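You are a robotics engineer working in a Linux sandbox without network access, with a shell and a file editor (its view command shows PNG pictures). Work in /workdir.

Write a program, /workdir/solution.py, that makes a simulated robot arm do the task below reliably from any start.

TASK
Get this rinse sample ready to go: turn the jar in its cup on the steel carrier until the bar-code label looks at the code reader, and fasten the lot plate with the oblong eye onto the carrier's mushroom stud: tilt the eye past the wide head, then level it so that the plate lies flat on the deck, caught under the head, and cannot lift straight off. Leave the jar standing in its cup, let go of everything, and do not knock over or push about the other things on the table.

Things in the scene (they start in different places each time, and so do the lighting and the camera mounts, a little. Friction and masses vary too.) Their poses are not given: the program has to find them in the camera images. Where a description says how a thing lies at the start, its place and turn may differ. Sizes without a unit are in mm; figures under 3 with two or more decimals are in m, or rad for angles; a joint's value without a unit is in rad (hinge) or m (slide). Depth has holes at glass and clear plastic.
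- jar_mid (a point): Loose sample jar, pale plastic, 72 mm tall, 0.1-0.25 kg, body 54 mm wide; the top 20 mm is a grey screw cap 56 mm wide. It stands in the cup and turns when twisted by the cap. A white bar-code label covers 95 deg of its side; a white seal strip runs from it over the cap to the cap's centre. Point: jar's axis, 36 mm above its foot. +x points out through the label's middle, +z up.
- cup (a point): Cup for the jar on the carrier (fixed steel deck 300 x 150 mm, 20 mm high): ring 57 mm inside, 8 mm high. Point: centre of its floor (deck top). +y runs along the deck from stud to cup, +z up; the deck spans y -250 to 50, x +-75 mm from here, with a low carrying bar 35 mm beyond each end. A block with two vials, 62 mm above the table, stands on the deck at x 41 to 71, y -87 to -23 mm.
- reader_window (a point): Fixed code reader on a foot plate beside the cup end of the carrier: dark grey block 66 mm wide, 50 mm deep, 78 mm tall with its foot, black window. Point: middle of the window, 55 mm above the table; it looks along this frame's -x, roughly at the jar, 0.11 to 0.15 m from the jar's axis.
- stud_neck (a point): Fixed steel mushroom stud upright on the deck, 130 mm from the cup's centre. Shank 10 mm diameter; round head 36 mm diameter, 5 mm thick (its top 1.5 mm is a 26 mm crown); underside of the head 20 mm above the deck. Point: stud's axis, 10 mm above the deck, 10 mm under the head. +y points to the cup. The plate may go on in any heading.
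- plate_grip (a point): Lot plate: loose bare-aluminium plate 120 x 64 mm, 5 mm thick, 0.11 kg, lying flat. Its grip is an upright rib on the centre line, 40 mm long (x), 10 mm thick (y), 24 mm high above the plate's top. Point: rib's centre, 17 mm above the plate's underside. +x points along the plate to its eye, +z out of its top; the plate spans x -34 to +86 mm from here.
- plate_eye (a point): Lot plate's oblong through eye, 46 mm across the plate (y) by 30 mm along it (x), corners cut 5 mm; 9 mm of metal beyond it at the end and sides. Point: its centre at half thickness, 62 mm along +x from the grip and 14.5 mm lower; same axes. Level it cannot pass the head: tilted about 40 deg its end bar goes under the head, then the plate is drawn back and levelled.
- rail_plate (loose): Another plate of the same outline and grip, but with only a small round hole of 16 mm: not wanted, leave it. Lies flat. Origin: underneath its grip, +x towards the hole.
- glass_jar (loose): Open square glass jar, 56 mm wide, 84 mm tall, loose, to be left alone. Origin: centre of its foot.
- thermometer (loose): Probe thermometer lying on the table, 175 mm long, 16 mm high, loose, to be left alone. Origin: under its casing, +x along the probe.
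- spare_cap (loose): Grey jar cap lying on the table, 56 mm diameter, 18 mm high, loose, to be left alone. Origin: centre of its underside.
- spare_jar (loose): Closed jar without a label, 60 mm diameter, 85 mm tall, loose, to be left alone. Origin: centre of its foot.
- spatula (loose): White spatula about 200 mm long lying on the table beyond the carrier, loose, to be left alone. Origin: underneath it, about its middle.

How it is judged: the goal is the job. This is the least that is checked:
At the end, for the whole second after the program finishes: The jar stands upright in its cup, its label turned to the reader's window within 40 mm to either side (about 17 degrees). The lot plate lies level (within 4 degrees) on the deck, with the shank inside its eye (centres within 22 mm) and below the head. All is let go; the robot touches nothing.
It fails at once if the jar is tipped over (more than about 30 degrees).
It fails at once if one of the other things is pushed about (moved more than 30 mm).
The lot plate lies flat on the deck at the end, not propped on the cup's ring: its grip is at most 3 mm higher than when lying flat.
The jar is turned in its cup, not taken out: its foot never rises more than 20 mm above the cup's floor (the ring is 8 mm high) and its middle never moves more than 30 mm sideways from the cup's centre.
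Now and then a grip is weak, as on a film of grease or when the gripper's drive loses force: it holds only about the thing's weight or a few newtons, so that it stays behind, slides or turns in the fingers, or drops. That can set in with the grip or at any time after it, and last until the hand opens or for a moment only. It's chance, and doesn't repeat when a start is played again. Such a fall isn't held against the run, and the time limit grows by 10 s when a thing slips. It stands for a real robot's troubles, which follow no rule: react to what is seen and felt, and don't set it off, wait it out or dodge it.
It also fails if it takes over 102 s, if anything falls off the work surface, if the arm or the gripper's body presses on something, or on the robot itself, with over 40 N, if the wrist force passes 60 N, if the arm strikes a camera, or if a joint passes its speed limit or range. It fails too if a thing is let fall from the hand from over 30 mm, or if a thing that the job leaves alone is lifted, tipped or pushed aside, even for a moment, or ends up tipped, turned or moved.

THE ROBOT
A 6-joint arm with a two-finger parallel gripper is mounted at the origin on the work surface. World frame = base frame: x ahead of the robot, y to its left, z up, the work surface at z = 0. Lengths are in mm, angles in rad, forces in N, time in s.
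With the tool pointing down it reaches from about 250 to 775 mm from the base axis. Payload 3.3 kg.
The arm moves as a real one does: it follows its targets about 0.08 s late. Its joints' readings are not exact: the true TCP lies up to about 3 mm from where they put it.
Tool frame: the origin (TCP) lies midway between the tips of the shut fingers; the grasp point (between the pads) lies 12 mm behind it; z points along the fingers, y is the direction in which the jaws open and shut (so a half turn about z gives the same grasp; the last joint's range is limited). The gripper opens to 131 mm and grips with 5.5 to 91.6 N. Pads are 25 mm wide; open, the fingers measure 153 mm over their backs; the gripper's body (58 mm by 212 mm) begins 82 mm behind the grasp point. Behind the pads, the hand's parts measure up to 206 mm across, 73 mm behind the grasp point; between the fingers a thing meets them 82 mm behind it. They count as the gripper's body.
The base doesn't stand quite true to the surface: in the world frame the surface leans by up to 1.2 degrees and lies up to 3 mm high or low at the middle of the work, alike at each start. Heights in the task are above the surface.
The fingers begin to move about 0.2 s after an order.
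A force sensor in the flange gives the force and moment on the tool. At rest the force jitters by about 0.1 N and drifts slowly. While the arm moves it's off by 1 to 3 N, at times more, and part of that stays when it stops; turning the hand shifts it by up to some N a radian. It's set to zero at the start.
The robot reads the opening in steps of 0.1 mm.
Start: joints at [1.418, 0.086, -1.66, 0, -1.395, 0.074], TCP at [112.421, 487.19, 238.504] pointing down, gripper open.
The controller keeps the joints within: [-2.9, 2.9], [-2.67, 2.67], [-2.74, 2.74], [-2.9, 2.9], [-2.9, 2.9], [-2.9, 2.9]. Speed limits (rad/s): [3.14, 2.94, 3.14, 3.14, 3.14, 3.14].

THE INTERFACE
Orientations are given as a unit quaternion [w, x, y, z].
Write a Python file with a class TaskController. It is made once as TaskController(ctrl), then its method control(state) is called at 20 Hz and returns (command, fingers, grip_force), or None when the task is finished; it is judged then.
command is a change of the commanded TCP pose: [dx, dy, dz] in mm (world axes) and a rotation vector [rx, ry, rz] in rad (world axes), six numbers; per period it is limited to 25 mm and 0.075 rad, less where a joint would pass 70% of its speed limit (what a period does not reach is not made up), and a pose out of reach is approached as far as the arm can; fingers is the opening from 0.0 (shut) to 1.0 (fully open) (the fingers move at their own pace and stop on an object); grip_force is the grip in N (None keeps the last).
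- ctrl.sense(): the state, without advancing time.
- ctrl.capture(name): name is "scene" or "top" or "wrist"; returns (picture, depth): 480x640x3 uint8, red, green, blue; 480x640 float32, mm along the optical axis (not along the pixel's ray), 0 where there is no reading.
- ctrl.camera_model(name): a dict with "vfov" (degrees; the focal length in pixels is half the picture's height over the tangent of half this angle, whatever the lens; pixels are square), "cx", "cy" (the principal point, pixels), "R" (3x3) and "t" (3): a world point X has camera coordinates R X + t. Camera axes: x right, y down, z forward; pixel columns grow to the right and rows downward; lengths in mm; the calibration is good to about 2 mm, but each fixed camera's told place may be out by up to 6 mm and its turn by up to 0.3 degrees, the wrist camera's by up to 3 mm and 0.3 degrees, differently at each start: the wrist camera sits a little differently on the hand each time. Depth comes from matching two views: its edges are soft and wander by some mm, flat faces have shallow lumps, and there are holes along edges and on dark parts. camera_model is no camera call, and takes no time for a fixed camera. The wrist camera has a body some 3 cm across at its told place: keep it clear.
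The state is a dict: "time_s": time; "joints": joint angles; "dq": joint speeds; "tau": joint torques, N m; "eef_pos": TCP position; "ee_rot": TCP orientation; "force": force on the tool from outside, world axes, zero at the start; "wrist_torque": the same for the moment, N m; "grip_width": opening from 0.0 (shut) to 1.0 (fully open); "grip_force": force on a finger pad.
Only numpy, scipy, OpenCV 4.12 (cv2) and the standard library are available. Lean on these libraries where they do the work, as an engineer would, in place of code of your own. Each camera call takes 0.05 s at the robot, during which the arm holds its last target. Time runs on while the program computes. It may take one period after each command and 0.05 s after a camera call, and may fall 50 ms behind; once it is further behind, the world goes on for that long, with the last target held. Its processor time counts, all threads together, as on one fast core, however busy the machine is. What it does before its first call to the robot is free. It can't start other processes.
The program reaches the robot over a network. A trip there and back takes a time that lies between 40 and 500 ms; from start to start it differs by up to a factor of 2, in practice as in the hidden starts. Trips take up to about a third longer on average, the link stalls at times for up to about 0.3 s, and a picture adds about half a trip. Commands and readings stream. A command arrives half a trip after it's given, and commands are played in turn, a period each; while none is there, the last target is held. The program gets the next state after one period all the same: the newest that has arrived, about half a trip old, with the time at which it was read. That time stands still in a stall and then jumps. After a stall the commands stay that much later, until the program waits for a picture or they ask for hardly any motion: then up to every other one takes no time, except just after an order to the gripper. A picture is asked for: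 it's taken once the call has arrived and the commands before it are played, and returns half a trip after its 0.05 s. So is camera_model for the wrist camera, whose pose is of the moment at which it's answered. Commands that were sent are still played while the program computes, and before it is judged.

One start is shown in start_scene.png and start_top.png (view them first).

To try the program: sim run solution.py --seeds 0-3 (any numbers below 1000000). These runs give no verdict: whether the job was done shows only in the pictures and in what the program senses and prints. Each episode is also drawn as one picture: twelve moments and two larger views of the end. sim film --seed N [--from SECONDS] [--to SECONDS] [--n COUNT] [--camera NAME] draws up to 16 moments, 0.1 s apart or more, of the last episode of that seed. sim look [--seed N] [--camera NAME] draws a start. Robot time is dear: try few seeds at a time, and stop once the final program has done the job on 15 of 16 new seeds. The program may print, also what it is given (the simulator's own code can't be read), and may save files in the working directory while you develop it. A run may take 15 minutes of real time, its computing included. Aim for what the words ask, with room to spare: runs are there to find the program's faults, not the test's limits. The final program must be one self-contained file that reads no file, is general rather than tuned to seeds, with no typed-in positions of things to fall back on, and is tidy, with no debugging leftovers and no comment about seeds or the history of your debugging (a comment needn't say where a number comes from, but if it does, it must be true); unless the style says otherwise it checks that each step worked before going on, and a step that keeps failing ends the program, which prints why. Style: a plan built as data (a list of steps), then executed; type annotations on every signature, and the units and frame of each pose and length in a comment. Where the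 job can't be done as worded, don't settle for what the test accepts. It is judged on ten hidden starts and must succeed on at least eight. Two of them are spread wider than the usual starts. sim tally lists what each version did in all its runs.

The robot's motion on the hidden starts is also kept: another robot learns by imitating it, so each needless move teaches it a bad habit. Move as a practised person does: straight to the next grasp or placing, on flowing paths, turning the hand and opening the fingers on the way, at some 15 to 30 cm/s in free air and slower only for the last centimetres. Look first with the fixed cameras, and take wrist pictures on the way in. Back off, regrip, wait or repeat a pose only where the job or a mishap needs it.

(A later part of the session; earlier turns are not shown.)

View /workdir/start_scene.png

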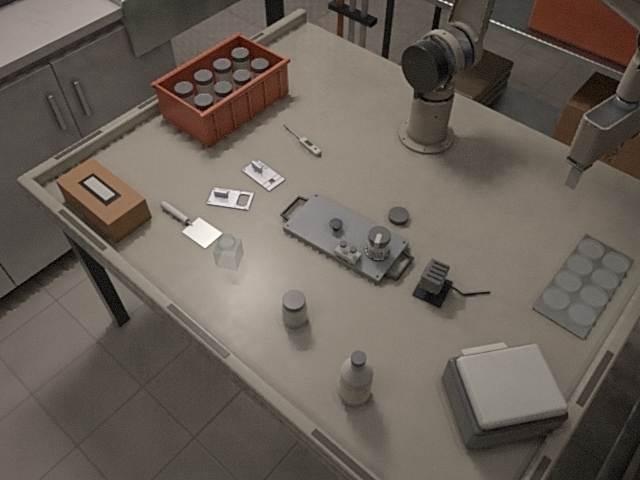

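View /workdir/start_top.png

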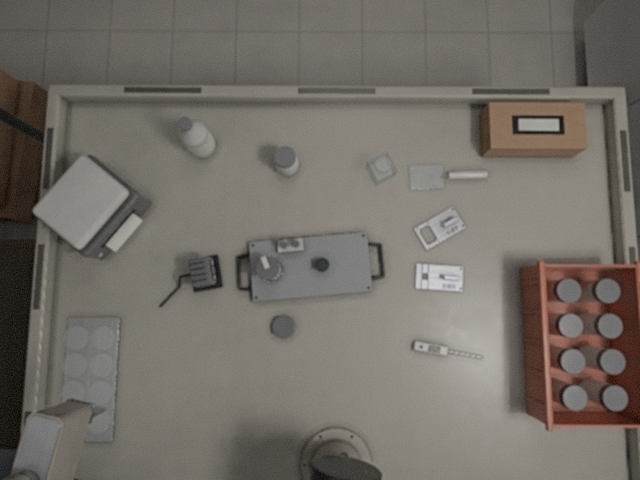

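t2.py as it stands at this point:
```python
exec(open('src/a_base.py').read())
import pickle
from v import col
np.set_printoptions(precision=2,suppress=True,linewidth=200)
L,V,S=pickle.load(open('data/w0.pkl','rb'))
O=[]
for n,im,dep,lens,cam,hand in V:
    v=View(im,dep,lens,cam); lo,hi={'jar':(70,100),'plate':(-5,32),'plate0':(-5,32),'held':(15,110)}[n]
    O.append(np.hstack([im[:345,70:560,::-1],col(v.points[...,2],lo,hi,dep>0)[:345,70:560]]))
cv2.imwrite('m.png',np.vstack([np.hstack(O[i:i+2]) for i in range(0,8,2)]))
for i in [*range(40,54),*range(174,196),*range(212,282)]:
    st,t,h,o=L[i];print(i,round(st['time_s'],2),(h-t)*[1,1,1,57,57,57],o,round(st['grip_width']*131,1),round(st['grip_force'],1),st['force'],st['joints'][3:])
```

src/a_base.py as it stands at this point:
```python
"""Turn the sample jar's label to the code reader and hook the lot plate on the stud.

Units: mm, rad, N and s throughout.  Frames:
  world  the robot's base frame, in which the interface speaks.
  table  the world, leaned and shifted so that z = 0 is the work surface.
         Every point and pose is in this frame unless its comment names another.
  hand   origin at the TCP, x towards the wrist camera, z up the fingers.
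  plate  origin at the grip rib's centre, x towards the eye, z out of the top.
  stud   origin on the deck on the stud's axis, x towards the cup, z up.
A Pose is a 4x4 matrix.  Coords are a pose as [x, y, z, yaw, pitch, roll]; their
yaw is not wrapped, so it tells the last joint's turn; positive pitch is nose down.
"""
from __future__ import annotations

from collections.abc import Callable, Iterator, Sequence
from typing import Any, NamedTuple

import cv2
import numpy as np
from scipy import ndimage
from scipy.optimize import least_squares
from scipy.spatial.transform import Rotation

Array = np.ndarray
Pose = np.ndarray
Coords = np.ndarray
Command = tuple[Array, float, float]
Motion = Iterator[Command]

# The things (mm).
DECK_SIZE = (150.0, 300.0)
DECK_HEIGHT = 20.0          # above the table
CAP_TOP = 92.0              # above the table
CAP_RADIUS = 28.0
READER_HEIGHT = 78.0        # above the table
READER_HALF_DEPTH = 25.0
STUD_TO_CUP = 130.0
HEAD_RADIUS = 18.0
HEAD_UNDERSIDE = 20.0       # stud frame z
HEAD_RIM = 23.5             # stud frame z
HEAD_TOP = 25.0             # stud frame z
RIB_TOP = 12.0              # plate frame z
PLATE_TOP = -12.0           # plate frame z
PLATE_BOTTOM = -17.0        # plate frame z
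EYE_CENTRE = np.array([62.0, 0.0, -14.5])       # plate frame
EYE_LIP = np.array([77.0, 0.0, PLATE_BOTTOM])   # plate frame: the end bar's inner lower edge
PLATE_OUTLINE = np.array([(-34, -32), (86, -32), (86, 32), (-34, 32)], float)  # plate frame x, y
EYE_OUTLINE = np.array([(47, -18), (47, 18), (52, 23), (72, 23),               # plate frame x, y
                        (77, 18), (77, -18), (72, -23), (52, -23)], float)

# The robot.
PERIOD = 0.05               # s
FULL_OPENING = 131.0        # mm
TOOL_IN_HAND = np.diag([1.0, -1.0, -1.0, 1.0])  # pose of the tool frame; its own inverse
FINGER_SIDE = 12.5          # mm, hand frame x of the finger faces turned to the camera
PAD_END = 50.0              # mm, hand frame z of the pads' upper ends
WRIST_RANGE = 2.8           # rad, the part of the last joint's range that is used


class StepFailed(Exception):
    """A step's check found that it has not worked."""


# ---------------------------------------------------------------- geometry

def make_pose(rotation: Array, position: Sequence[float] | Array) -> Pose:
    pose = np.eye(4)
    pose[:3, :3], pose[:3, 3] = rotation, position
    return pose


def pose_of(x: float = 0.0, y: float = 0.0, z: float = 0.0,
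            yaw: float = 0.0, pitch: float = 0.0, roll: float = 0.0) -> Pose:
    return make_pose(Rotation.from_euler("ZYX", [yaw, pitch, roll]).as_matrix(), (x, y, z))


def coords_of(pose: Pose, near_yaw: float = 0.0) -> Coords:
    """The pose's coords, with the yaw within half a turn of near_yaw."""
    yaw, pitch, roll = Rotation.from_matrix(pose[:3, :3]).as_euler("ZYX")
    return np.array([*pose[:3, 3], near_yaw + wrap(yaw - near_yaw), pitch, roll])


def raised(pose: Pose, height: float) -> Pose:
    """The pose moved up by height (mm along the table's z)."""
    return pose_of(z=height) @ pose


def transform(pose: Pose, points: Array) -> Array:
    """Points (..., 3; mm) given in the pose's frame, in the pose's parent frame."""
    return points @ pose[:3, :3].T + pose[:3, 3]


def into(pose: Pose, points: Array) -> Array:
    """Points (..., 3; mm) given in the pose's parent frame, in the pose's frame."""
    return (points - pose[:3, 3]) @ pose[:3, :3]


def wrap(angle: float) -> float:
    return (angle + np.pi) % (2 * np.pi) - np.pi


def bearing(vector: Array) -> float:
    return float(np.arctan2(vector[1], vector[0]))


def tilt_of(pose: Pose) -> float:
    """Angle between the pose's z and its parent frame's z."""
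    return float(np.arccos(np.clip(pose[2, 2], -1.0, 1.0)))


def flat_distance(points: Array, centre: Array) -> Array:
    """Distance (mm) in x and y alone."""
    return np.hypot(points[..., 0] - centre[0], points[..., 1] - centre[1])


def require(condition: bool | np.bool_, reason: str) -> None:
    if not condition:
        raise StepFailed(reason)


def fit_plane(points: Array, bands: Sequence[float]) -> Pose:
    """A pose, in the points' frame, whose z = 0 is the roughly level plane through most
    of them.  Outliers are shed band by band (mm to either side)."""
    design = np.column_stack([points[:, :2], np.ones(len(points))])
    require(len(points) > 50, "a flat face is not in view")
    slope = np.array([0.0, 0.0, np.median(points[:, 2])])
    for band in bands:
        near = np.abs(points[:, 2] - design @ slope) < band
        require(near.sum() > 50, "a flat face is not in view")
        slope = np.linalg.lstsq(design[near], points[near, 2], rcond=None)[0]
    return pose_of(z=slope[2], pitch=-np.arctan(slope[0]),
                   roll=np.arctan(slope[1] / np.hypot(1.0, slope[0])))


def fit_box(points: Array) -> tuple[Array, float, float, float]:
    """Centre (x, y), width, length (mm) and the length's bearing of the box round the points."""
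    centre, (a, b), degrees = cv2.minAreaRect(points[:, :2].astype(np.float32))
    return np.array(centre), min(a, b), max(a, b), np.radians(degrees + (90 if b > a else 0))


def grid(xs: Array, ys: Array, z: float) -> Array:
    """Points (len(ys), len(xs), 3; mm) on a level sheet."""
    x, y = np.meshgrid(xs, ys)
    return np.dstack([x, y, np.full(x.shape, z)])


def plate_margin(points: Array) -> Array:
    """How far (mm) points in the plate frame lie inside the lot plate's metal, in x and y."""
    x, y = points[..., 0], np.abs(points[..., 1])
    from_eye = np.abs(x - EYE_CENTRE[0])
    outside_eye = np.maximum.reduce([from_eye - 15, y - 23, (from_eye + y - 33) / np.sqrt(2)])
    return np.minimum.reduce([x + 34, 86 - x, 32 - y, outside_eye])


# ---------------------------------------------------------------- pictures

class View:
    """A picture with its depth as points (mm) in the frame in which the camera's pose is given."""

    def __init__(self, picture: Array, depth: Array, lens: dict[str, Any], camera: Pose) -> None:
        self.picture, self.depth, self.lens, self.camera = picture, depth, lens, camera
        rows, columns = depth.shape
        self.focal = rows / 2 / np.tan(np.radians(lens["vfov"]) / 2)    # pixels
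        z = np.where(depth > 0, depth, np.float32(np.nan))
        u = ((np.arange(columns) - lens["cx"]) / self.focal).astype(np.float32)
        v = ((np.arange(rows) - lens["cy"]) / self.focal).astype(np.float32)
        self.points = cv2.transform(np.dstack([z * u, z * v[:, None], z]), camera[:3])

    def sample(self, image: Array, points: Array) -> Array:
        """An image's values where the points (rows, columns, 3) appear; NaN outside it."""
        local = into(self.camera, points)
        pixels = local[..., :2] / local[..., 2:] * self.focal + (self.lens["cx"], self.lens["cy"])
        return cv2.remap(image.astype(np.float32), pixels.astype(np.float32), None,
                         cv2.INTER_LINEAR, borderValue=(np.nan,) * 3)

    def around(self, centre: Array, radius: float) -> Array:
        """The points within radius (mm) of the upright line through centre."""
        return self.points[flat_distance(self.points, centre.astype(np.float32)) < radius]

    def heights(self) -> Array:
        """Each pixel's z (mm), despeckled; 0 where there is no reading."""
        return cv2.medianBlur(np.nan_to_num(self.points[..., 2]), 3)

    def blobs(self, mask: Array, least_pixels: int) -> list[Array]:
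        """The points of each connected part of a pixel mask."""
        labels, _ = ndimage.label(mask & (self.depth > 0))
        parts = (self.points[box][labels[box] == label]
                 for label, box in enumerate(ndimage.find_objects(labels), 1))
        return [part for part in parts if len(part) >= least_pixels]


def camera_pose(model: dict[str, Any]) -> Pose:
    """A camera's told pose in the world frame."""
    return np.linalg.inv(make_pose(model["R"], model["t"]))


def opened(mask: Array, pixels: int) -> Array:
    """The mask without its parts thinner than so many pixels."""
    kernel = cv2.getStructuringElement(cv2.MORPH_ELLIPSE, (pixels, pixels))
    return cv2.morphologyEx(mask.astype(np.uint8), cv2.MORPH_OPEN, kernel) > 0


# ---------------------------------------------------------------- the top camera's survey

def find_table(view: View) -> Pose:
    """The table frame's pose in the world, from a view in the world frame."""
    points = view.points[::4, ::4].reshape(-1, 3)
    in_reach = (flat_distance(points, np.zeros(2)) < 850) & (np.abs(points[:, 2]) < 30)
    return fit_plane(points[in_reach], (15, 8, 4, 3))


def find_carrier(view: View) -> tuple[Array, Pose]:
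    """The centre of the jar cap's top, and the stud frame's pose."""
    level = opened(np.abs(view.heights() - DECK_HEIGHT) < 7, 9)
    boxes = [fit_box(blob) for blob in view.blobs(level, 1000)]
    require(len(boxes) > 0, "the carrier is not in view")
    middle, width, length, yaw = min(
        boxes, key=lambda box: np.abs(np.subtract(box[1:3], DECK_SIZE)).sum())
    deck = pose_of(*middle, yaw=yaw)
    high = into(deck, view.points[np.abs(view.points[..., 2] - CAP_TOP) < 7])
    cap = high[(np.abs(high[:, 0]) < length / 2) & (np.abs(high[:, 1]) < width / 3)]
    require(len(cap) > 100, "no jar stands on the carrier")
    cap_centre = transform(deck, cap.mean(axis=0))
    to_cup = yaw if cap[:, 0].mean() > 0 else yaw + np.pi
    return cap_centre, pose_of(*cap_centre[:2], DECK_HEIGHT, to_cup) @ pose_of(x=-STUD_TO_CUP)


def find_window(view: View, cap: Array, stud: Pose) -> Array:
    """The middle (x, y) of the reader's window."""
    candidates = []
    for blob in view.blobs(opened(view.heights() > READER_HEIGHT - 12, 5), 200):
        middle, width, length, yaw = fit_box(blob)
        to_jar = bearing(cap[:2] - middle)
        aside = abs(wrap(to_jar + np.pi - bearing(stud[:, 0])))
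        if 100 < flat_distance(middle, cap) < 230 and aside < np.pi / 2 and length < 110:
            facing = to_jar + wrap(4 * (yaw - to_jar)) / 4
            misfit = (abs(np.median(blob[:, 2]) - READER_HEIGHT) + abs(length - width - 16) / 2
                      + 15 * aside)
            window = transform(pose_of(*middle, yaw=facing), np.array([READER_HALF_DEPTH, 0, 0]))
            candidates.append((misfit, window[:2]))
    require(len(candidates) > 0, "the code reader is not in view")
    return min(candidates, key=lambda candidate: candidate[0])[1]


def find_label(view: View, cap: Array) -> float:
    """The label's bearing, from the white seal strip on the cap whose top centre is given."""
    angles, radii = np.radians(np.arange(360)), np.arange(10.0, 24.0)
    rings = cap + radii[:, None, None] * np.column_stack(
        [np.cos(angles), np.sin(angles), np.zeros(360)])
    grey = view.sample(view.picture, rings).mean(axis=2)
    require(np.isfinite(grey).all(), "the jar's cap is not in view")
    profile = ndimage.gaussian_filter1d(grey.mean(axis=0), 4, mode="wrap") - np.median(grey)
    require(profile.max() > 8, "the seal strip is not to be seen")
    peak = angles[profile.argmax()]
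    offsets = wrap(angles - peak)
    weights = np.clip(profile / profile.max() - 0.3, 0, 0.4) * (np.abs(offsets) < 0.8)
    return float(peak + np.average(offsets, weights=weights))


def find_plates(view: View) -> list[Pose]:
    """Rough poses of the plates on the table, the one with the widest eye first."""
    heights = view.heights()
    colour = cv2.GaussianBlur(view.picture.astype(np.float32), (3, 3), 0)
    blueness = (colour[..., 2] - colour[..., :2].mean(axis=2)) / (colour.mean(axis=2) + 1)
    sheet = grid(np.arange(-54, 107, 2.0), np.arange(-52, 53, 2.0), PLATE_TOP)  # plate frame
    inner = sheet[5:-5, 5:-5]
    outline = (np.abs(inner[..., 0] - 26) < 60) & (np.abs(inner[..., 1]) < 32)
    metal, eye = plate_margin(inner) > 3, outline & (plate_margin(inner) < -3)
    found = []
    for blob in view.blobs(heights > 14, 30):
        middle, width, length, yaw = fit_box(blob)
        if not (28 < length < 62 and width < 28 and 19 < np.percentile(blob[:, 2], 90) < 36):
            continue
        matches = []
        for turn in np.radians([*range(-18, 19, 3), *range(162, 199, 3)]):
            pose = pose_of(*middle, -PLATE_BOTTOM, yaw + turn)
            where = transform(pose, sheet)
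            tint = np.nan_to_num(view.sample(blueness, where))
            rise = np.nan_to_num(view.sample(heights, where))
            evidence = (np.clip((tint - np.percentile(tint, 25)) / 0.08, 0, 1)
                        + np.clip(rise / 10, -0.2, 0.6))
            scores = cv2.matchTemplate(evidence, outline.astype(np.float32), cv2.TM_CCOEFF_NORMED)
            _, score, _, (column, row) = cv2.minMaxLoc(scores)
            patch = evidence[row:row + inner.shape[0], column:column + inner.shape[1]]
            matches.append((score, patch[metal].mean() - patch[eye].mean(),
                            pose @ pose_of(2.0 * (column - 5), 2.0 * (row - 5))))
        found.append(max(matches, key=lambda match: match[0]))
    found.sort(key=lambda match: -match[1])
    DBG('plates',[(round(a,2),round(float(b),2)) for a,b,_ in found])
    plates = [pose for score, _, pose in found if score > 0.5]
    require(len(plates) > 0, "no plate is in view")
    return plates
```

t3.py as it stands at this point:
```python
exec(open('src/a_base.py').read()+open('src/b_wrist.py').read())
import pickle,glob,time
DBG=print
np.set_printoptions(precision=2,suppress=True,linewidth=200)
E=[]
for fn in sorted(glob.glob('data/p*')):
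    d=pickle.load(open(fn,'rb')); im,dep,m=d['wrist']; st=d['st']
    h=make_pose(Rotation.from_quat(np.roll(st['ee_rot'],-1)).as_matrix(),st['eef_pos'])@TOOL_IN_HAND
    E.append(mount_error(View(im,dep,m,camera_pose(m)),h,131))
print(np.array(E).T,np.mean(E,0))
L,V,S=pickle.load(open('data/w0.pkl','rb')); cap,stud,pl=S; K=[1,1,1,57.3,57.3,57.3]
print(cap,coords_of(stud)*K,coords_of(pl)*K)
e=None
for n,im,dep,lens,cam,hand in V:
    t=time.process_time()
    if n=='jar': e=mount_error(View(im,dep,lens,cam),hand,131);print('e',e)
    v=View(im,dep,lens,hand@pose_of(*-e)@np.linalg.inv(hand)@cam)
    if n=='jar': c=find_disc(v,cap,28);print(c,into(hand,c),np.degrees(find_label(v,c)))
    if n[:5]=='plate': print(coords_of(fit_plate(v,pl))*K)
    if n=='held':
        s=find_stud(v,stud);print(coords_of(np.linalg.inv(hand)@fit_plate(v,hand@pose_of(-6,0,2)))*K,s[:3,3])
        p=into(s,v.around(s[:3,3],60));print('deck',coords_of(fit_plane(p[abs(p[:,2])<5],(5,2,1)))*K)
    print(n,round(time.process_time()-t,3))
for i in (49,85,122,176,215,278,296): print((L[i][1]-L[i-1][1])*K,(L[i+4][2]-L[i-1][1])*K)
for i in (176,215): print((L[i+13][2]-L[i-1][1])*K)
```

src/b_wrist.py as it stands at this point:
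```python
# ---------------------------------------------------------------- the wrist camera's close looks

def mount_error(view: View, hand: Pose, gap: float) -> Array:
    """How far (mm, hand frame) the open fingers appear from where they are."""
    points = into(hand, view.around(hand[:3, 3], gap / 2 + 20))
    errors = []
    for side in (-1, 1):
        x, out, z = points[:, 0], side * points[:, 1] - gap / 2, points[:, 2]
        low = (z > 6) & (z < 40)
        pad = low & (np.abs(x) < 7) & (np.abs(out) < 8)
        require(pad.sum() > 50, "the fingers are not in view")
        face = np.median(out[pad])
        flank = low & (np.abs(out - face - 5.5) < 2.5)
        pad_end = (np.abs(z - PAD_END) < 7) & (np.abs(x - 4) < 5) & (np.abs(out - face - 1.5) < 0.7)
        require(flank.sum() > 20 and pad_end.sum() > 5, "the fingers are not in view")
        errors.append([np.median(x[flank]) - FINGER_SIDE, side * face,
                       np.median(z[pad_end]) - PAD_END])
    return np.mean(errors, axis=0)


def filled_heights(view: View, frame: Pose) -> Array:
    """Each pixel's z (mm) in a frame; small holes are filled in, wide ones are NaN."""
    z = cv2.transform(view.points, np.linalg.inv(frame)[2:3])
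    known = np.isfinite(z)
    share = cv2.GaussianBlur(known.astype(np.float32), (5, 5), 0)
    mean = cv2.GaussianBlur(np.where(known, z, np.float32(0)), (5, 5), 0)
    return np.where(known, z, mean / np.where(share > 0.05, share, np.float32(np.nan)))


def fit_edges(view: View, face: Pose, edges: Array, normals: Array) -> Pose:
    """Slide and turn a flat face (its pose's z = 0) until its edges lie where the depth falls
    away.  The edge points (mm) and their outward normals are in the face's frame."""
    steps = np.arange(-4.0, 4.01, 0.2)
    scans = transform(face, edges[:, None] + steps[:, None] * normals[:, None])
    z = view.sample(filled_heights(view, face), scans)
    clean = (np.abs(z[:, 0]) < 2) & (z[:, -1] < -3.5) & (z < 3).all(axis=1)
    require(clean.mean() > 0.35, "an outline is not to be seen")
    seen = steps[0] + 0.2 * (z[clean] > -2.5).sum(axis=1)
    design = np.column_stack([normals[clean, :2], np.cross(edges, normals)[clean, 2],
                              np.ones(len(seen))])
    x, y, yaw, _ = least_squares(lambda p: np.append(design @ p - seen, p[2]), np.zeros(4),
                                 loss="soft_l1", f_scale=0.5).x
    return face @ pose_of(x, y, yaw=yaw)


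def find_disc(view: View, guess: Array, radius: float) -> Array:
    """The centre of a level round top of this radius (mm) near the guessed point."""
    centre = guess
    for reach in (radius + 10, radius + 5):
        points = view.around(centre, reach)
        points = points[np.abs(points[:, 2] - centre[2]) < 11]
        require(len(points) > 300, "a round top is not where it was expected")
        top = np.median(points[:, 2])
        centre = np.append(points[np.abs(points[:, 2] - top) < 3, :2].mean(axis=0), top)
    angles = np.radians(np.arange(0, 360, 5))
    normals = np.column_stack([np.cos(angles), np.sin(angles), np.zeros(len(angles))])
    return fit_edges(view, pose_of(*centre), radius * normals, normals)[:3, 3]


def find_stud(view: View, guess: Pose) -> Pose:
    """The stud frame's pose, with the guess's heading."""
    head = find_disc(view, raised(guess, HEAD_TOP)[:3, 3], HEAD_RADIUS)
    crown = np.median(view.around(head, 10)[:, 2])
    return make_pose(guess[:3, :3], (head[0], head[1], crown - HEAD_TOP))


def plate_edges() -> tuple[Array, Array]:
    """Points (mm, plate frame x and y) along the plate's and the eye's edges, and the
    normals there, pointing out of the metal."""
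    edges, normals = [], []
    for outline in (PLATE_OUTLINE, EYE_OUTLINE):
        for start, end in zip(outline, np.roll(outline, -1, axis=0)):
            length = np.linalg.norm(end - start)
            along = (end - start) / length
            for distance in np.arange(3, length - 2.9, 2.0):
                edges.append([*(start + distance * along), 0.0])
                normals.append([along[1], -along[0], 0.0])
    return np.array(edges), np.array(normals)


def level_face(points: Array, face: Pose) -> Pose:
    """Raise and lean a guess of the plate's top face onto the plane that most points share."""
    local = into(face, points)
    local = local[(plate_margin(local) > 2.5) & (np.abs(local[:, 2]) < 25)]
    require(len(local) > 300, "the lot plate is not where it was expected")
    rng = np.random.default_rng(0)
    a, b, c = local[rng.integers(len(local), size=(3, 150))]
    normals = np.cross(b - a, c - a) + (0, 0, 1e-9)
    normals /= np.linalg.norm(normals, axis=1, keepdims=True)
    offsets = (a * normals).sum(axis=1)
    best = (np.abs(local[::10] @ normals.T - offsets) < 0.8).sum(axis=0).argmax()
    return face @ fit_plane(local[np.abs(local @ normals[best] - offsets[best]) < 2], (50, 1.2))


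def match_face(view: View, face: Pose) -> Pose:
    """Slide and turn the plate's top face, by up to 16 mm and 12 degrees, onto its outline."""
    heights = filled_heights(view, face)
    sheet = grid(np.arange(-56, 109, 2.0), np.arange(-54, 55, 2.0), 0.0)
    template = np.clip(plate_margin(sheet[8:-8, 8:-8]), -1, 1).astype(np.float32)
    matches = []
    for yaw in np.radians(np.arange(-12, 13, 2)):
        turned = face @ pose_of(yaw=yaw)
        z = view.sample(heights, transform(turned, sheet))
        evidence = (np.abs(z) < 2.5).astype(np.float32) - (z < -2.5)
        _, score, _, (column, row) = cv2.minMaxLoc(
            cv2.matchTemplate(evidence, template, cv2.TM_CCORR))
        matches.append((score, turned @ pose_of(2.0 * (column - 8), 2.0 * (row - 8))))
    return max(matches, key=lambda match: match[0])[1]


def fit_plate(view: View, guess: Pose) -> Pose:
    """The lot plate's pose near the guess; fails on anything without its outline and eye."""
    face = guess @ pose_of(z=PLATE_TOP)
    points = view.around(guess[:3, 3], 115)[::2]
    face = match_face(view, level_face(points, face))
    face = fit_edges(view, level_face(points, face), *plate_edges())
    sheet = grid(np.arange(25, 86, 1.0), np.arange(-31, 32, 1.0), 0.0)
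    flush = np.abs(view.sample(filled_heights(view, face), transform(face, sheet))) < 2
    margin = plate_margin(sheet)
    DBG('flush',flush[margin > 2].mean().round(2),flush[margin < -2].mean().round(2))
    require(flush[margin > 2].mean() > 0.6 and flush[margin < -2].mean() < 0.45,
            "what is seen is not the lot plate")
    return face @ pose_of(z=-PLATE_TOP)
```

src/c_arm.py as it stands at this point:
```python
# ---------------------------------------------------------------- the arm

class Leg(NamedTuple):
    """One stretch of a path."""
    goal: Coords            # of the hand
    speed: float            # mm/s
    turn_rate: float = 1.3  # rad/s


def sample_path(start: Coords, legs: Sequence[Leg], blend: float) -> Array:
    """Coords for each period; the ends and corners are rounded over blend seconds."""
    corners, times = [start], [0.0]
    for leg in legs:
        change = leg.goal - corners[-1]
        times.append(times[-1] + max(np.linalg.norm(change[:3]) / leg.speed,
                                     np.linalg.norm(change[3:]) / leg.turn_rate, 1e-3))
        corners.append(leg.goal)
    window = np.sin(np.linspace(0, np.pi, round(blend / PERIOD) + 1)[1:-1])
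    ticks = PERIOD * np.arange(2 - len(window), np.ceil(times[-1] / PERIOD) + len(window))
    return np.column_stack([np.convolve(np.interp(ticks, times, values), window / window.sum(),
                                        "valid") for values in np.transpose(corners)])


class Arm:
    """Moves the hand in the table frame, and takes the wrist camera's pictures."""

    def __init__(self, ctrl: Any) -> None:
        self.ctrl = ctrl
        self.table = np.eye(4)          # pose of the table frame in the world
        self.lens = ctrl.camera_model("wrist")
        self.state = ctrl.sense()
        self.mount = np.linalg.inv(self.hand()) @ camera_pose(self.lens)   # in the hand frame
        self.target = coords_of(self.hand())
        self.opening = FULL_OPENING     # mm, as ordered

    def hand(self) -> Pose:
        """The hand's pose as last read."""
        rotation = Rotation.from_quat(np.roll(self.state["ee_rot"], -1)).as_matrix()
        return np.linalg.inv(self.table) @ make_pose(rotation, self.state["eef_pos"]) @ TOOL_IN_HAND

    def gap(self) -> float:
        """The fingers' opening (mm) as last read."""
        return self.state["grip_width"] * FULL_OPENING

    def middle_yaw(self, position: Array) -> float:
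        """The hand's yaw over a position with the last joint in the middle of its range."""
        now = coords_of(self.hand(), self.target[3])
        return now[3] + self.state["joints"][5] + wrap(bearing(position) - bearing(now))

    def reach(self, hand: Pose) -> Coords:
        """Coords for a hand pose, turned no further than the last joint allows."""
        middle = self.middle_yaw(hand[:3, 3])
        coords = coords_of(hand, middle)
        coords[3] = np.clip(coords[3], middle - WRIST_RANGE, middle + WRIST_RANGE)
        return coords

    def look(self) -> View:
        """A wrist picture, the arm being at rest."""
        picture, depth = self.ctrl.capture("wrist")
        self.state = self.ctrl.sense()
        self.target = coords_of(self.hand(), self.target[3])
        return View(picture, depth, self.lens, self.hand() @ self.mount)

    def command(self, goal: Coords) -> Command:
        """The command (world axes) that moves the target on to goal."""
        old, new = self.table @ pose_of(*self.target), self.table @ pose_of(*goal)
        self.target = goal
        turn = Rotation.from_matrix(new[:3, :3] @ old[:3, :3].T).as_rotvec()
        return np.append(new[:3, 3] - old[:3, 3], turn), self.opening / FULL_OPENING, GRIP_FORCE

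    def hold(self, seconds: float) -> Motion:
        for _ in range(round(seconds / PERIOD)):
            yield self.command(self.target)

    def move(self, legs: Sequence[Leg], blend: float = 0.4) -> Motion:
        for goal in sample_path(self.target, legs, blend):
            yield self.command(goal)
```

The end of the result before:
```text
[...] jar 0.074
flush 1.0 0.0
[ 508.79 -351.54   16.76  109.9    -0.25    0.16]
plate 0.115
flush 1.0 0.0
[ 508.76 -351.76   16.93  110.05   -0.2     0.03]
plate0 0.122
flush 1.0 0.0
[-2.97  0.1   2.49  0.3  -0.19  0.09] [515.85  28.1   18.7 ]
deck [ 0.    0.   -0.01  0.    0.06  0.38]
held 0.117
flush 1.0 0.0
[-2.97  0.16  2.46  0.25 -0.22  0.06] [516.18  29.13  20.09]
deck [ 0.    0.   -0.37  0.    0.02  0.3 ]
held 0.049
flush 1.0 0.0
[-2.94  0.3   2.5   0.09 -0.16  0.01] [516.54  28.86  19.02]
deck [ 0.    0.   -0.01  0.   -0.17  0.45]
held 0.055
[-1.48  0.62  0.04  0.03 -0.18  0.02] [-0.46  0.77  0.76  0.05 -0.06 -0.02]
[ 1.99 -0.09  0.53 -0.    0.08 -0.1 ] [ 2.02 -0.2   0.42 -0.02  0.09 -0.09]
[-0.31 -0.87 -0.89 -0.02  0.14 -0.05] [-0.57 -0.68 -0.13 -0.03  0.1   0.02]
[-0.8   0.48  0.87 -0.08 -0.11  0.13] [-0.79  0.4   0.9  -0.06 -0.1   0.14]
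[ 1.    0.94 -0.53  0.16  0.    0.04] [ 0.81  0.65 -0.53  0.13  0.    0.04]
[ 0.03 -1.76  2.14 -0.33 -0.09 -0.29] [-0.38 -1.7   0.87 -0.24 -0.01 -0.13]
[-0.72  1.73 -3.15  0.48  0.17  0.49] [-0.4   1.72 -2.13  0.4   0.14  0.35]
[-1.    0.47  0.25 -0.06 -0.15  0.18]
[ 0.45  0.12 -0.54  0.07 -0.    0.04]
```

```bash
cd /workdir; python3 - <<'E'
import re
p='src/a_base.py'; s=open(p).read()
a=s.index('def find_label'); b=s.index('def find_plates')
s=s[:a]+'''def find_label(view: View, cap: Array) -> float:
    """The label's bearing, from the white seal strip on the cap whose top centre is given."""
    grey = cv2.cvtColor(view.picture, cv2.COLOR_RGB2GRAY)
    rings = view.sample(grey, cap + np.arange(9.0, 17.0)[:, None, None] * circle(360))
    plain = np.percentile(rings, 40)
    profile = ndimage.gaussian_filter1d(rings.mean(axis=0), 15, mode="wrap") - plain
    require(profile.max() > 8, "the seal strip is not to be seen")
    rough = np.radians(profile.argmax())

    along, across = np.arange(4.0, 24.0), np.arange(-12.0, 12.1, 0.5)   # mm from the cap's centre
    sheet = transform(pose_of(*cap, yaw=rough), grid(along, across, 0.0))
    white = np.clip((view.sample(grey, sheet) - plain) / profile.max() - 0.3, 0, 0.4)
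    hidden = view.sample(view.heights(), sheet) > cap[2] + 8
    clear = ~hidden.any(axis=0) & (white.sum(axis=0) > 1)
    require(clear.sum() > 5, "the seal strip is hidden")
    middles = np.average(np.tile(across, (clear.sum(), 1)), axis=1, weights=white.T[clear])
    return float(rough + np.arctan(np.polyfit(along[clear], middles, 1)[0]))


'''+s[b:]
s=s.replace("middles = np.average(np.tile(across, (clear.sum(), 1)), axis=1, weights=white.T[clear])","middles = across @ white[:, clear] / white[:, clear].sum(axis=0)")
s=s.replace('''def plate_margin(''','''def circle(count: int) -> Array:
    """Level unit vectors (count, 3), evenly spread from the x axis on."""
    angles = np.linspace(0, 2 * np.pi, count, endpoint=False)
    return np.column_stack([np.cos(angles), np.sin(angles), np.zeros(count)])


def plate_margin(''')
s=s.replace('''range that is used
''','''range that is used
BODY_CENTRE = np.array([0.0, 0.0, 154.0])       # mm, hand frame: the gripper's body
BODY_HALF_SIZE = np.array([29.0, 106.0, 60.0])  # mm, hand frame

# The handling.
GRIP_FORCE = 15.0           # N; light, so that a snagged plate gives in the fingers
FREE_SPEED = 280.0          # mm/s
NEAR_SPEED = 150.0          # mm/s
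CRUISE_HEIGHT = 120.0       # mm, TCP above the table: clears the jars
SIGHT_HEIGHT = 50.0         # mm above a grasp, where the wrist picture is taken
CAP_GRIP_DEPTH = 17.0       # mm, TCP below the cap's top
CAP_OPENING = 80.0          # mm
RIB_GRIP = (6.0, 0.0, -4.0)  # mm, TCP in the plate frame: towards the centre of mass
RIB_OPENING = 36.0          # mm
LABEL_TOLERANCE = np.radians(5)
MAX_FAILURES = 4            # of any one step
''')
s=s.replace("HEAD_RIM = 23.5             # stud frame z\n","").replace("RIB_TOP = 12.0 ","RIB_WIDTH = 10.0\nRIB_TOP = 12.0 ")
open(p,'w').write(s)

p='src/b_wrist.py'; s=open(p).read()
s=s.replace('''    angles = np.radians(np.arange(0, 360, 5))
    normals = np.column_stack([np.cos(angles), np.sin(angles), np.zeros(len(angles))])
    return fit_edges(view, pose_of(*centre), radius * normals, normals)[:3, 3]''','''    return fit_edges(view, pose_of(*centre), radius * circle(72), circle(72))[:3, 3]''')
s+='''def plate_guesses(view: View, expected: Pose) -> Iterator[Pose]:
    """The expected pose, then both headings of each rib in view, the nearest first."""
    yield expected
    ridges = cv2.morphologyEx(view.heights(), cv2.MORPH_TOPHAT, np.ones((25, 25), np.uint8))
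    ribs = view.blobs(opened(ridges > 15, 3), 100)
    for rib in sorted(ribs, key=lambda rib: flat_distance(rib.mean(axis=0), expected[:3, 3])):
        middle, width, length, yaw = fit_box(rib)
        if 28 < length < 55 and width < 22:
            for heading in (yaw, yaw + np.pi):
                yield pose_of(*middle, np.median(rib[:, 2]) - RIB_TOP, heading)


def search_plate(view: View, expected: Pose) -> Pose:
    """The pose of the lot plate, wherever it lies in the view."""
    for guess in plate_guesses(view, expected):
        with suppress(StepFailed):
            return fit_plate(view, guess)
    raise StepFailed("the lot plate is not in view with its rib up")


'''
open(p,'w').write(s)
p='src/a_base.py'; s=open(p).read()
s=s.replace("from typing","from contextlib import suppress\nfrom typing"); open(p,'w').write(s)

p='src/c_arm.py'; s=open(p).read()
a=s.index('    def look('); b=s.index('    def command(')
s=s[:a]+'''    def look(self) -> View:
        """A wrist picture, taken at rest; a target that was not reached is given up."""
        picture, depth = self.ctrl.capture("wrist")
        self.state = self.ctrl.sense()
        hand = self.hand()
        if np.abs(self.state["dq"]).max() < 0.03 and np.linalg.norm(into(hand, self.target[:3])) > 4:
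            self.target = coords_of(hand, self.target[3])
        return View(picture, depth, self.lens, hand @ self.mount)

'''+s[b:]
a=s.index('    def hold(')
s=s[:a]+'''    def hold(self, seconds: float = 0.15) -> Motion:
        """Keep the target; by default for as long as the arm takes to catch up."""
        for _ in range(round(seconds / PERIOD)):
            yield self.command(self.target)

    def move(self, legs: Sequence[Leg], blend: float = 0.4, steered: Pose = np.eye(4),
             force_limit: float = 25.0) -> Motion:
        """Lead a frame (its pose given in the hand frame) along the legs.  Fails when what is
        held is lost, or when the force changes by more than force_limit (N)."""
        start = coords_of(pose_of(*self.target) @ steered, self.target[3])
        resting_force = self.state["force"]
        for goal in sample_path(start, legs, blend):
            yield self.command(coords_of(pose_of(*goal) @ np.linalg.inv(steered), goal[3]))
            require(self.opening > 0 or self.gap() > RIB_WIDTH / 2, "the hand has lost its hold")
            if np.linalg.norm(self.state["force"] - resting_force) > force_limit:
                touched = Leg(coords_of(self.hand(), self.target[3]), FREE_SPEED)
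                yield from map(self.command, sample_path(self.target, [touched], 2 * PERIOD))
                raise StepFailed("the hand has met something")

    def grip(self, width: float) -> Motion:
        """Shut the fingers until they press on a thing of this width (mm)."""
        self.opening = 0.0
        deadline = self.state["time_s"] + 1.6
        while abs(self.gap() - width) > 3 or self.state["grip_force"] < GRIP_FORCE / 2:
            require(self.state["time_s"] < deadline,
                    f"no firm grip: {self.gap():.1f} mm, {self.state['grip_force']:.1f} N")
            yield self.command(self.target)

    def release(self, opening: float) -> Motion:
        """Open the fingers (mm), waiting only until they have begun to move."""
        self.opening = opening
        yield from self.hold(0.25)


'''
s=s.replace("    goal: Coords            # of the hand","    goal: Coords")
open(p,'w').write(s)
E
cat > src/d_job.py <<'E'
# ---------------------------------------------------------------- the plate's way onto the stud

class Station(NamedTuple):
    """A place of the eye's lip on the way onto the stud, and the pace of getting there."""
    x: float                # mm, stud frame
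    z: float                # mm, stud frame
    tilt: float             # degrees, nose down
    speed: float            # mm/s
    turn_rate: float        # rad/s


BEFORE_STUD = Station(-35, 40, 22, FREE_SPEED, 1.0)     # both eye and head are in view
PAST_HEAD = Station(24, 39, 40, NEAR_SPEED, 0.8)
BELOW_HEAD = Station(24, 11, 40, 70, 0.6)
AT_SHANK = Station(7, 11.5, 38, 45, 0.6)
LEVELLING = (Station(6.5, 12, 28, 40, 0.5),
             Station(6.5, 11.5, 12, 40, 0.4),           # the eye's far edge has passed the rim
             Station(13, 5, 0, 40, 0.5),
             Station(15, 0, 0, 20, 0.5))                # flat, the shank in the eye's middle
SET_ASIDE = (Station(-35, 12, 0, NEAR_SPEED, 0.8),
             Station(-35, 0, 0, 30, 0.5))               # flat on the deck, short of the stud


def is_hooked(plate: Pose, stud: Pose) -> bool:
    """Whether the eye's end bar lies beyond the shank and under the head."""
    local = np.linalg.inv(stud) @ plate
    lip = transform(local, EYE_LIP)
    beyond, aside, _ = into(pose_of(yaw=bearing(local[:, 0])), lip)
    return bool(0 < beyond < 28 and abs(aside) < 20 and lip[2] < HEAD_UNDERSIDE - 2)


def is_fastened(plate: Pose, stud: Pose) -> bool:
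    """Whether the plate lies flat on the deck with the shank in its eye."""
    above_deck = into(stud, plate[:3, 3])[2] + PLATE_BOTTOM
    return is_hooked(plate, stud) and tilt_of(plate) < np.radians(3) and above_deck < 3


def way_from_under_head(plate: Pose, stud: Pose) -> Array:
    """The level shift (mm) that an unhooked plate needs before it can be lifted."""
    shank = into(plate, stud[:3, 3])
    nearest = np.clip(shank[:2], PLATE_OUTLINE.min(axis=0), PLATE_OUTLINE.max(axis=0))
    offset = transform(plate, np.append(nearest, PLATE_BOTTOM)) - stud[:3, 3]
    distance = np.linalg.norm(offset[:2])
    if offset[2] > HEAD_UNDERSIDE - 2 or not 1 < distance < HEAD_RADIUS + 6:
        return np.zeros(3)
    return np.append(offset[:2], 0) * ((HEAD_RADIUS + 8) / distance - 1)


def choose_grasp(plate: Pose, obstacles: Array) -> Pose:
    """The hand's pose on the rib, leaned along it where the body needs room from tall things."""
    options = []
    for lean in np.radians([0, 8, -8, 16, -16]):
        hand = plate @ pose_of(*RIB_GRIP, pitch=lean)
        outside = np.maximum(np.abs(into(hand, obstacles) - BODY_CENTRE) - BODY_HALF_SIZE, 0)
        options.append((np.linalg.norm(outside, axis=1).min(initial=15.0), hand))
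    DBG('room',[round(o[0]) for o in options])
    return max(options, key=lambda option: option[0])[1]


# ---------------------------------------------------------------- the steps

class Job:
    """What is known of the scene, and the actions that the plan is made of."""

    cap: Array              # centre of the jar cap's top
    window: Array           # the reader's window (x, y)
    turn: float             # rad about z that the jar has still to turn
    stud: Pose
    plate: Pose             # where the lot plate last lay
    held: Pose              # the gripped plate, in the hand frame
    obstacles: Array        # points of the tall things on the table

    def __init__(self, ctrl: Any) -> None:
        self.ctrl = ctrl
        self.arm = Arm(ctrl)
        self.sight_height = SIGHT_HEIGHT    # mm above the plate's grasp

    def survey(self) -> Motion:
        """Find the table and everything on it with the top camera."""
        arm, model = self.arm, self.ctrl.camera_model("top")
        picture, depth = self.ctrl.capture("top")
        arm.table = find_table(View(picture, depth, model, camera_pose(model)))
        arm.target = coords_of(arm.hand())
        view = View(picture, depth, model, np.linalg.inv(arm.table) @ camera_pose(model))
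        self.cap, self.stud = find_carrier(view)
        self.window = find_window(view, self.cap, self.stud)
        self.turn = self.turn_left(view)
        self.plate = find_plates(view)[0]
        tall = opened(view.heights() > READER_HEIGHT, 3) & (view.points[..., 2] < 200)
        self.obstacles = view.points[tall][::3]
        yield from ()

    def turn_left(self, view: View) -> float:
        """The shortest turn that brings the label to face the reader's window."""
        return wrap(bearing(self.window - self.cap[:2]) - find_label(view, self.cap))

    def over_cap(self, height: float, yaw: float) -> Coords:
        """Coords height mm above the cap's grasp, at the nearest yaw with room for the turn."""
        middle = self.arm.middle_yaw(self.cap) - self.turn / 2
        room = WRIST_RANGE - abs(self.turn) / 2
        return np.array([*self.cap[:2], self.cap[2] - CAP_GRIP_DEPTH + height,
                         np.clip(yaw, middle - room, middle + room), 0.0, 0.0])

    def sight_jar(self) -> Motion:
        """Come over the jar; there, true the wrist camera on the fingers and measure the cap."""
        arm = self.arm
        yaw = (arm.target[3] + arm.reach(self.plate)[3] - self.turn) / 2
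        yield from arm.move([Leg(self.over_cap(SIGHT_HEIGHT, yaw), FREE_SPEED)])
        yield from arm.hold()
        view = arm.look()
        arm.mount = pose_of(*-mount_error(view, arm.hand(), arm.gap())) @ arm.mount
        view = View(view.picture, view.depth, view.lens, arm.hand() @ arm.mount)
        cap = find_disc(view, self.cap, CAP_RADIUS)
        survey_error = pose_of(*(cap - self.cap))
        self.cap, self.window = cap, self.window + survey_error[:2, 3]
        self.stud, self.plate = survey_error @ self.stud, survey_error @ self.plate
        self.obstacles = transform(survey_error, self.obstacles)
        self.turn += wrap(self.turn_left(view) - self.turn)

    def grip_jar(self) -> Motion:
        arm = self.arm
        arm.opening = CAP_OPENING
        yield from arm.move([Leg(self.over_cap(0.0, arm.target[3]), NEAR_SPEED)])
        yield from arm.grip(2 * CAP_RADIUS)

    def turn_jar(self) -> Motion:
        """Twist the cap, let go, and see that the label has come round."""
        arm = self.arm
        yield from arm.move([Leg(arm.target + (0, 0, 0, self.turn, 0, 0), NEAR_SPEED)])
        yield from self.let_go_of_jar()
        require(abs(self.turn) < LABEL_TOLERANCE,
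                f"the label is still {np.degrees(self.turn):.0f} degrees off")

    def let_go_of_jar(self) -> Motion:
        """Open the fingers if they are shut, and measure the jar while they part."""
        if self.arm.opening == 0:
            yield from self.arm.release(CAP_OPENING)
            view = self.arm.look()
            self.cap = find_disc(view, self.cap, CAP_RADIUS)
            self.turn = self.turn_left(view)

    def sight_plate(self) -> Motion:
        """Come over the plate, in an arc if it is far, and measure how it lies."""
        arm = self.arm
        goal = arm.reach(raised(choose_grasp(self.plate, self.obstacles), self.sight_height))
        distance = flat_distance(goal, arm.target)
        legs = [Leg(goal, FREE_SPEED)]
        if distance > 120:
            climb, descent = arm.target.copy(), goal + (arm.target - goal) * 50 / distance
            climb[2] = descent[2] = max(CRUISE_HEIGHT, goal[2])
            legs = [Leg(climb, 200.0), Leg(descent, FREE_SPEED), Leg(goal, 200.0)]
        for command in arm.move(legs):
            if flat_distance(arm.target, self.cap) > 3 * CAP_RADIUS:
                arm.opening = RIB_OPENING
            yield command
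        yield from arm.hold()
        self.plate = search_plate(arm.look(), self.plate)
        self.sight_height = SIGHT_HEIGHT

    def widen_view(self) -> Motion:
        """Have the next look for the plate taken from higher up."""
        self.sight_height += 40.0
        yield from ()

    def grip_plate(self) -> Motion:
        """Come down along the fingers and shut them on the rib, which centres and squares it."""
        arm = self.arm
        grasp = choose_grasp(self.plate, self.obstacles)
        yield from arm.move([Leg(arm.reach(grasp @ pose_of(z=25)), NEAR_SPEED),
                             Leg(arm.reach(grasp), 100.0)])
        yield from arm.grip(RIB_WIDTH)
        x, _, z, _, pitch, _ = coords_of(np.linalg.inv(arm.hand()) @ self.plate)
        self.held = pose_of(x=x, z=z, pitch=pitch)

    def held_plate(self) -> Pose:
        return self.arm.hand() @ self.held

    def leg_to(self, station: Station) -> Leg:
        lip = self.stud @ pose_of(x=station.x, z=station.z, pitch=np.radians(station.tilt))
        return Leg(self.arm.reach(lip), station.speed, station.turn_rate)

    def lead_lip(self, legs: Sequence[Leg], blend: float = 0.3,
                 force_limit: float = 12.0) -> Motion:
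        """Move the held plate by its eye's lip."""
        yield from self.arm.move(legs, blend, self.held @ pose_of(*EYE_LIP), force_limit)

    def way_to_stud(self) -> list[Leg]:
        """The lip's legs from wherever the plate is held to the station before the stud."""
        plate = self.held_plate()
        if is_hooked(plate, self.stud):
            return [self.leg_to(station) for station in (BELOW_HEAD, PAST_HEAD, BEFORE_STUD)]
        arrival = self.leg_to(BEFORE_STUD)
        free = pose_of(*way_from_under_head(plate, self.stud)) @ plate @ pose_of(*EYE_LIP)
        lifted = raised(free, max(arrival.goal[2] - 5 - free[2, 3], 5.0))
        yaw = self.arm.target[3]
        return [Leg(coords_of(raised(free, 2.0), yaw), 60.0),
                Leg(coords_of(lifted, yaw), 180.0), arrival]

    def carry_plate(self) -> Motion:
        """Bring the plate before the stud, and measure both in one picture."""
        yield from self.lead_lip(self.way_to_stud(), blend=0.4, force_limit=25.0)
        yield from self.arm.hold()
        view = self.arm.look()
        expected = self.held_plate()
        plate = fit_plate(view, expected)
        self.held = np.linalg.inv(self.arm.hand()) @ plate
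        self.stud = find_stud(view, self.stud)
        slip = np.linalg.norm((into(expected, transform(plate, EYE_LIP)) - EYE_LIP)[::2])
        DBG('slip',slip)
        require(slip < 4, f"the plate has slipped {slip:.0f} mm in the fingers")

    def hook_plate(self) -> Motion:
        """Dip the end bar behind the head, draw it back to the shank and level the plate."""
        entry = () if self.plate_is_hooked() else (PAST_HEAD, BELOW_HEAD)
        yield from self.lead_lip([self.leg_to(s) for s in (*entry, AT_SHANK, *LEVELLING)])

    def plate_is_hooked(self) -> bool:
        return is_hooked(self.held_plate(), self.stud)

    def plate_is_fastened(self) -> bool:
        return is_fastened(self.plate, self.stud)

    def let_go_of_plate(self) -> Motion:
        """Open the fingers and draw them off the rib."""
        arm = self.arm
        yield from arm.release(RIB_OPENING)
        away = pose_of(*arm.target) @ pose_of(z=SIGHT_HEIGHT)
        yield from arm.move([Leg(coords_of(away, arm.target[3]), NEAR_SPEED)])

    def leave_plate(self) -> Motion:
        """Let go, and see that the plate lies flat and caught."""
        expected = pose_of(*self.arm.target) @ self.held
        yield from self.let_go_of_plate()
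        yield from self.arm.hold()
        self.plate = expected
        self.plate = search_plate(self.arm.look(), expected)
        require(self.plate_is_fastened(), "the plate does not lie flat round the shank")

    def set_plate_aside(self) -> Motion:
        """After a mishap: lay the plate on the deck for a fresh grip, or note where it fell."""
        arm = self.arm
        if arm.gap() > RIB_WIDTH / 2:
            yield from arm.hold()
            view = arm.look()
            with suppress(StepFailed):
                self.held = np.linalg.inv(arm.hand()) @ fit_plate(view, self.held_plate())
            if not is_fastened(self.held_plate(), self.stud):
                with suppress(StepFailed):
                    yield from self.lead_lip(self.way_to_stud() + [*map(self.leg_to, SET_ASIDE)])
        x, y, _, yaw, _, _ = coords_of(self.held_plate())
        self.plate = pose_of(x, y, self.stud[2, 3] - PLATE_BOTTOM, yaw)
        if arm.gap() > RIB_WIDTH / 2:
            yield from self.let_go_of_plate()
        arm.opening = RIB_OPENING


# ---------------------------------------------------------------- the plan

class Step(NamedTuple):
    name: str
    action: Callable[[], Motion]                    # raises StepFailed if it has not worked
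    resume_at: str                                  # the step to go on with after a failure
    remedy: Callable[[], Motion] | None = None      # what to do first
    skip_if: Sequence[Callable[[], bool]] = ()


def build_plan(job: Job) -> list[Step]:
    done, hooked = job.plate_is_fastened, job.plate_is_hooked
    return [
        Step("survey", job.survey, "survey", job.arm.hold),
        Step("sight jar", job.sight_jar, "sight jar"),
        Step("grip jar", job.grip_jar, "grip jar", job.let_go_of_jar),
        Step("turn jar", job.turn_jar, "grip jar", job.let_go_of_jar),
        Step("sight plate", job.sight_plate, "sight plate", job.widen_view),
        Step("grip plate", job.grip_plate, "sight plate", job.let_go_of_plate, [done]),
        Step("carry plate", job.carry_plate, "sight plate", job.set_plate_aside, [done, hooked]),
        Step("hook plate", job.hook_plate, "sight plate", job.set_plate_aside, [done]),
        Step("leave plate", job.leave_plate, "sight plate", None, [done]),
    ]


def execute(plan: Sequence[Step]) -> Motion:
    """Run the steps in turn, going back after a failure; one that keeps failing ends the run."""
    names = [step.name for step in plan]
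    failures = dict.fromkeys(names, 0)
    index = 0
    while index < len(plan):
        step = plan[index]
        try:
            if not any(condition() for condition in step.skip_if):
                yield from step.action()
            index += 1
        except StepFailed as failure:
            failures[step.name] += 1
            if failures[step.name] == MAX_FAILURES:
                print(f"Giving up: '{step.name}' keeps failing: {failure}.")
                return
            print(f"'{step.name}' failed: {failure}; going on from '{step.resume_at}'.")
            if step.remedy is not None:
                with suppress(StepFailed):
                    yield from step.remedy()
            index = names.index(step.resume_at)
    print("Done: the label faces the reader and the lot plate is caught on the stud.")


class TaskController:
    def __init__(self, ctrl: Any) -> None:
        self.job = Job(ctrl)
        self.commands = execute(build_plan(self.job))

    def control(self, state: dict[str, Any]) -> Command | None:
        self.job.arm.state = state
        return next(self.commands, None)
E
cat > src/z_dbg.py <<'E'

# ---- development harness
import pickle as _p, time as _t
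np.set_printoptions(precision=2,suppress=True,linewidth=200)
_K=np.array([1,1,1,57.3,57.3,57.3])
def DBG(*a):
    if a[0] in ('slip','room','plates'): print('  ',*a)
_C={'step':'','n':0,'tries':{}}; _L=[]; _V=[]
_look=Arm.look
def _lk(s):
    v=_look(s); _V.append((_C['step'],v.picture,v.depth,v.lens,v.camera,s.hand())); return v
Arm.look=_lk
_bp=build_plan
def build_plan(j):
    def w(st):
        def f():
            _C['step']=st.name; _C['n']=0; _C['tries'][st.name]=_C['tries'].get(st.name,0)+1; i=len(_L)
            try: yield from st.action()
            finally:
                n=st.name; F=[np.linalg.norm(l[1]['force']) for l in _L[i:]] or [0]; G=[l[1]['grip_force'] for l in _L[i:]] or [0]
                x=''
                if n=='survey' and hasattr(j,'plate'): x=f'cap {j.cap} plate {(coords_of(j.plate)*_K)[:4]} turn {np.degrees(j.turn):.1f}'
                if n in('sight jar','turn jar'): x=f'cap {j.cap} turn {np.degrees(j.turn):.1f}'
                if n=='sight plate': x=f'{coords_of(j.plate)*_K} j6 {j.arm.state["joints"][5]:.2f}'
                if n=='carry plate': x=f'held {coords_of(j.held)*_K} gmin {min(G):.1f}'
                if n=='hook plate': x=f'gmin {min(G):.1f}'
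                if n=='leave plate': x=f'eye in stud {coords_of(np.linalg.inv(j.stud)@j.plate@pose_of(62,0,-17))*_K}'
                if x or max(F)>8: print(f'{j.arm.state["time_s"]:5.1f} {n}: F {max(F):.1f}',x)
                _C['step']='remedy'
        return st._replace(action=f)
    return [w(s) for s in _bp(j)]
def FAULT(j,r): return r
_TC=TaskController
class TaskController(_TC):
    def __init__(s,c):
        class W:
            sense=staticmethod(c.sense); camera_model=staticmethod(c.camera_model)
            def capture(_,n):
                r=c.capture(n)
                if n=='top': _C['top']=r+(c.camera_model(n),)
                return r
        super().__init__(W())
    def control(s,st):
        r=super().control(st); j=s.job; _C['n']+=1
        lip=tl=None
        if hasattr(j,'held'):
            lip=coords_of(np.linalg.inv(j.stud)@j.held_plate()@pose_of(*EYE_LIP)); tl=coords_of(np.linalg.inv(j.stud)@pose_of(*j.arm.target)@j.held@pose_of(*EYE_LIP))
        _L.append((_C['step'],j.arm.state,j.arm.target.copy(),coords_of(j.arm.hand(),j.arm.target[3]),lip,tl))
        if r is None:
            fn=f'/workdir/data/r{_t.time_ns()//1000%10**11}.pkl'; _p.dump((_L,_V,_C['top'],{k:v for k,v in vars(j).items() if k not in('ctrl','arm')}),open(fn,'wb')); print(fn)
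            return r
        return FAULT(j,r)
E
cat > mk.sh <<'E'
cat src/a_base.py src/b_wrist.py src/c_arm.py src/d_job.py > full.py; grep -v 'DBG(' full.py > solution.py; cat full.py src/z_dbg.py > dbg.py
E
sh mk.sh; sim run dbg.py --seeds 0-1
```

```text
seed 0: ran (19.76 s, 0.16 s of it while the program computed)
  peaks (forces smoothed over 0.04 s; joint_speed as a share of its limit): {'wrist_N': 14.1, 'joint_speed': 0.42}
  printed:
       plates [(0.73, 0.92), (0.9, 0.09)]
      0.1 survey: F 0.0 cap [541.06  62.09  91.3 ] plate [ 572.07 -384.58   17.     53.93] turn 117.8
      3.6 sight jar: F 6.1 cap [539.76  62.67  88.65] turn 118.8
      7.4 turn jar: F 16.0 cap [538.48  63.32  88.67] turn 1.9
       room [15, 15, 15, 15, 15]
     10.3 sight plate: F 5.3 [ 572.09 -385.23   13.71   56.32   -0.27    0.34] j6 -1.46
       room [15, 15, 15, 15, 15]
       slip 0.2745598842623252
     13.8 carry plate: F 4.1 held [-6.36  0.5   3.95 -0.18  0.07  0.15] gmin 15.0
     16.9 hook plate: F 5.5 gmin 15.0
     18.3 leave plate: F 6.7 eye in stud [-0.54  0.64  0.96  0.5  -0.23  0.36]
    Done: the label faces the reader and the lot plate is caught on the stud.
    /workdir/data/r15259118404.pkl
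seed 1: ran (51.03 s, 0.17 s of it while the program computed)
  peaks (forces smoothed over 0.04 s; joint_speed as a share of its limit): {'wrist_N': 29.22, 'joint_speed': 0.51}
  printed:
       plates [(0.8, 0.89), (0.88, 0.27)]
      0.1 survey: F 0.0 cap [437.16 279.89  91.31] plate [ 518.28 -295.06   17.     87.35] turn -157.7
      3.1 sight jar: F 5.7 cap [438.7  273.96  92.99] turn -157.5
      7.6 turn jar: F 4.7 cap [440.35 274.1   92.47] turn -12.4
    'turn jar' failed: the label is still -12 degrees off; going on from 'grip jar'.
      9.9 turn jar: F 7.7 cap [440.69 274.34  92.  ] turn -0.6
       room [15, 15, 15, 15, 15]
     13.4 sight plate: F 6.3 [ 516.01 -303.65   20.13   83.98    0.06    0.19] j6 -1.97
       room [15, 15, 15, 15, 15]
       slip 5.756807299845055
     17.4 carry plate: F 3.6 held [-6.39  0.14  3.07  0.15  3.84  0.22] gmin 15.0
    'carry plate' failed: the plate has slipped 6 mm in the fingers; going on from 'sight plate'.
       room [15, 15, 15, 15, 15]
     20.8 sight plate: F 23.7 [503.08  40.73  37.91 105.48   0.11   0.46] j6 -1.68
       room [15, 15, 15, 15, 15]
       slip 10.55015773846378
     23.8 carry plate: F 3.6 held [-7.11  0.17  3.44  0.15  7.13  0.23] gmin 15.0
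    'carry plate' failed: the plate has slipped 11 mm in the fingers; going on from 'sight plate'.
       room [15, 15, 15, 15, 15]
     27.7 sight plate: F 2.5 [502.06  38.4   38.55 105.72   0.1    0.21] j6 -1.68
       room [15, 15, 15, 15, 15]
       slip 0.44956277220338015
     30.7 carry plate: F 3.9 held [-6.68  0.23  3.79  0.08  0.02  0.15] gmin 15.0
     33.9 hook plate: F 5.3 gmin 15.0
     35.4 leave plate: F 19.2 eye in stud [-1.78  0.03  3.11  0.08  0.11  0.38]
    'leave plate' failed: the plate does not lie flat round the shank; going on from 'sight plate'.
       room [15, 15, 15, 15, 15]
     36.4 sight plate: F 2.2 [488.39  84.31  38.5  105.31   0.16   0.4 ] j6 -1.59
       room [15, 15, 15, 15, 15]
     40.9 hook plate: F 5.6 gmin 15.0
     42.4 leave plate: F 23.0 eye in stud [-0.63  0.1   3.12 -0.07  0.08  0.39]
    'leave plate' failed: the plate does not lie flat round the shank; going on from 'sight plate'.
       room [15, 15, 15, 15, 15]
     43.4 sight plate: F 1.9 [487.83  86.25  38.45 105.43   0.11   0.38] j6 -1.58
       room [15, 15, 15, 15, 15]
     46.1 hook plate: F 11.1 gmin 15.0
    'hook plate' failed: the hand has met something; going on from 'sight plate'.
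       room [15, 15, 15, 15, 15]
     49.5 sight plate: F 4.3 [486.27  88.82  37.34 101.58   0.07   0.37] j6 -1.55
    Done: the label faces the reader and the lot plate is caught on the stud.
    /workdir/data/r15281590471.pkl
seed 0 drawn, picture: /workdir/pics/film_15_0.png
seed 1 drawn, picture: /workdir/pics/film_15_1.png
2 run
```

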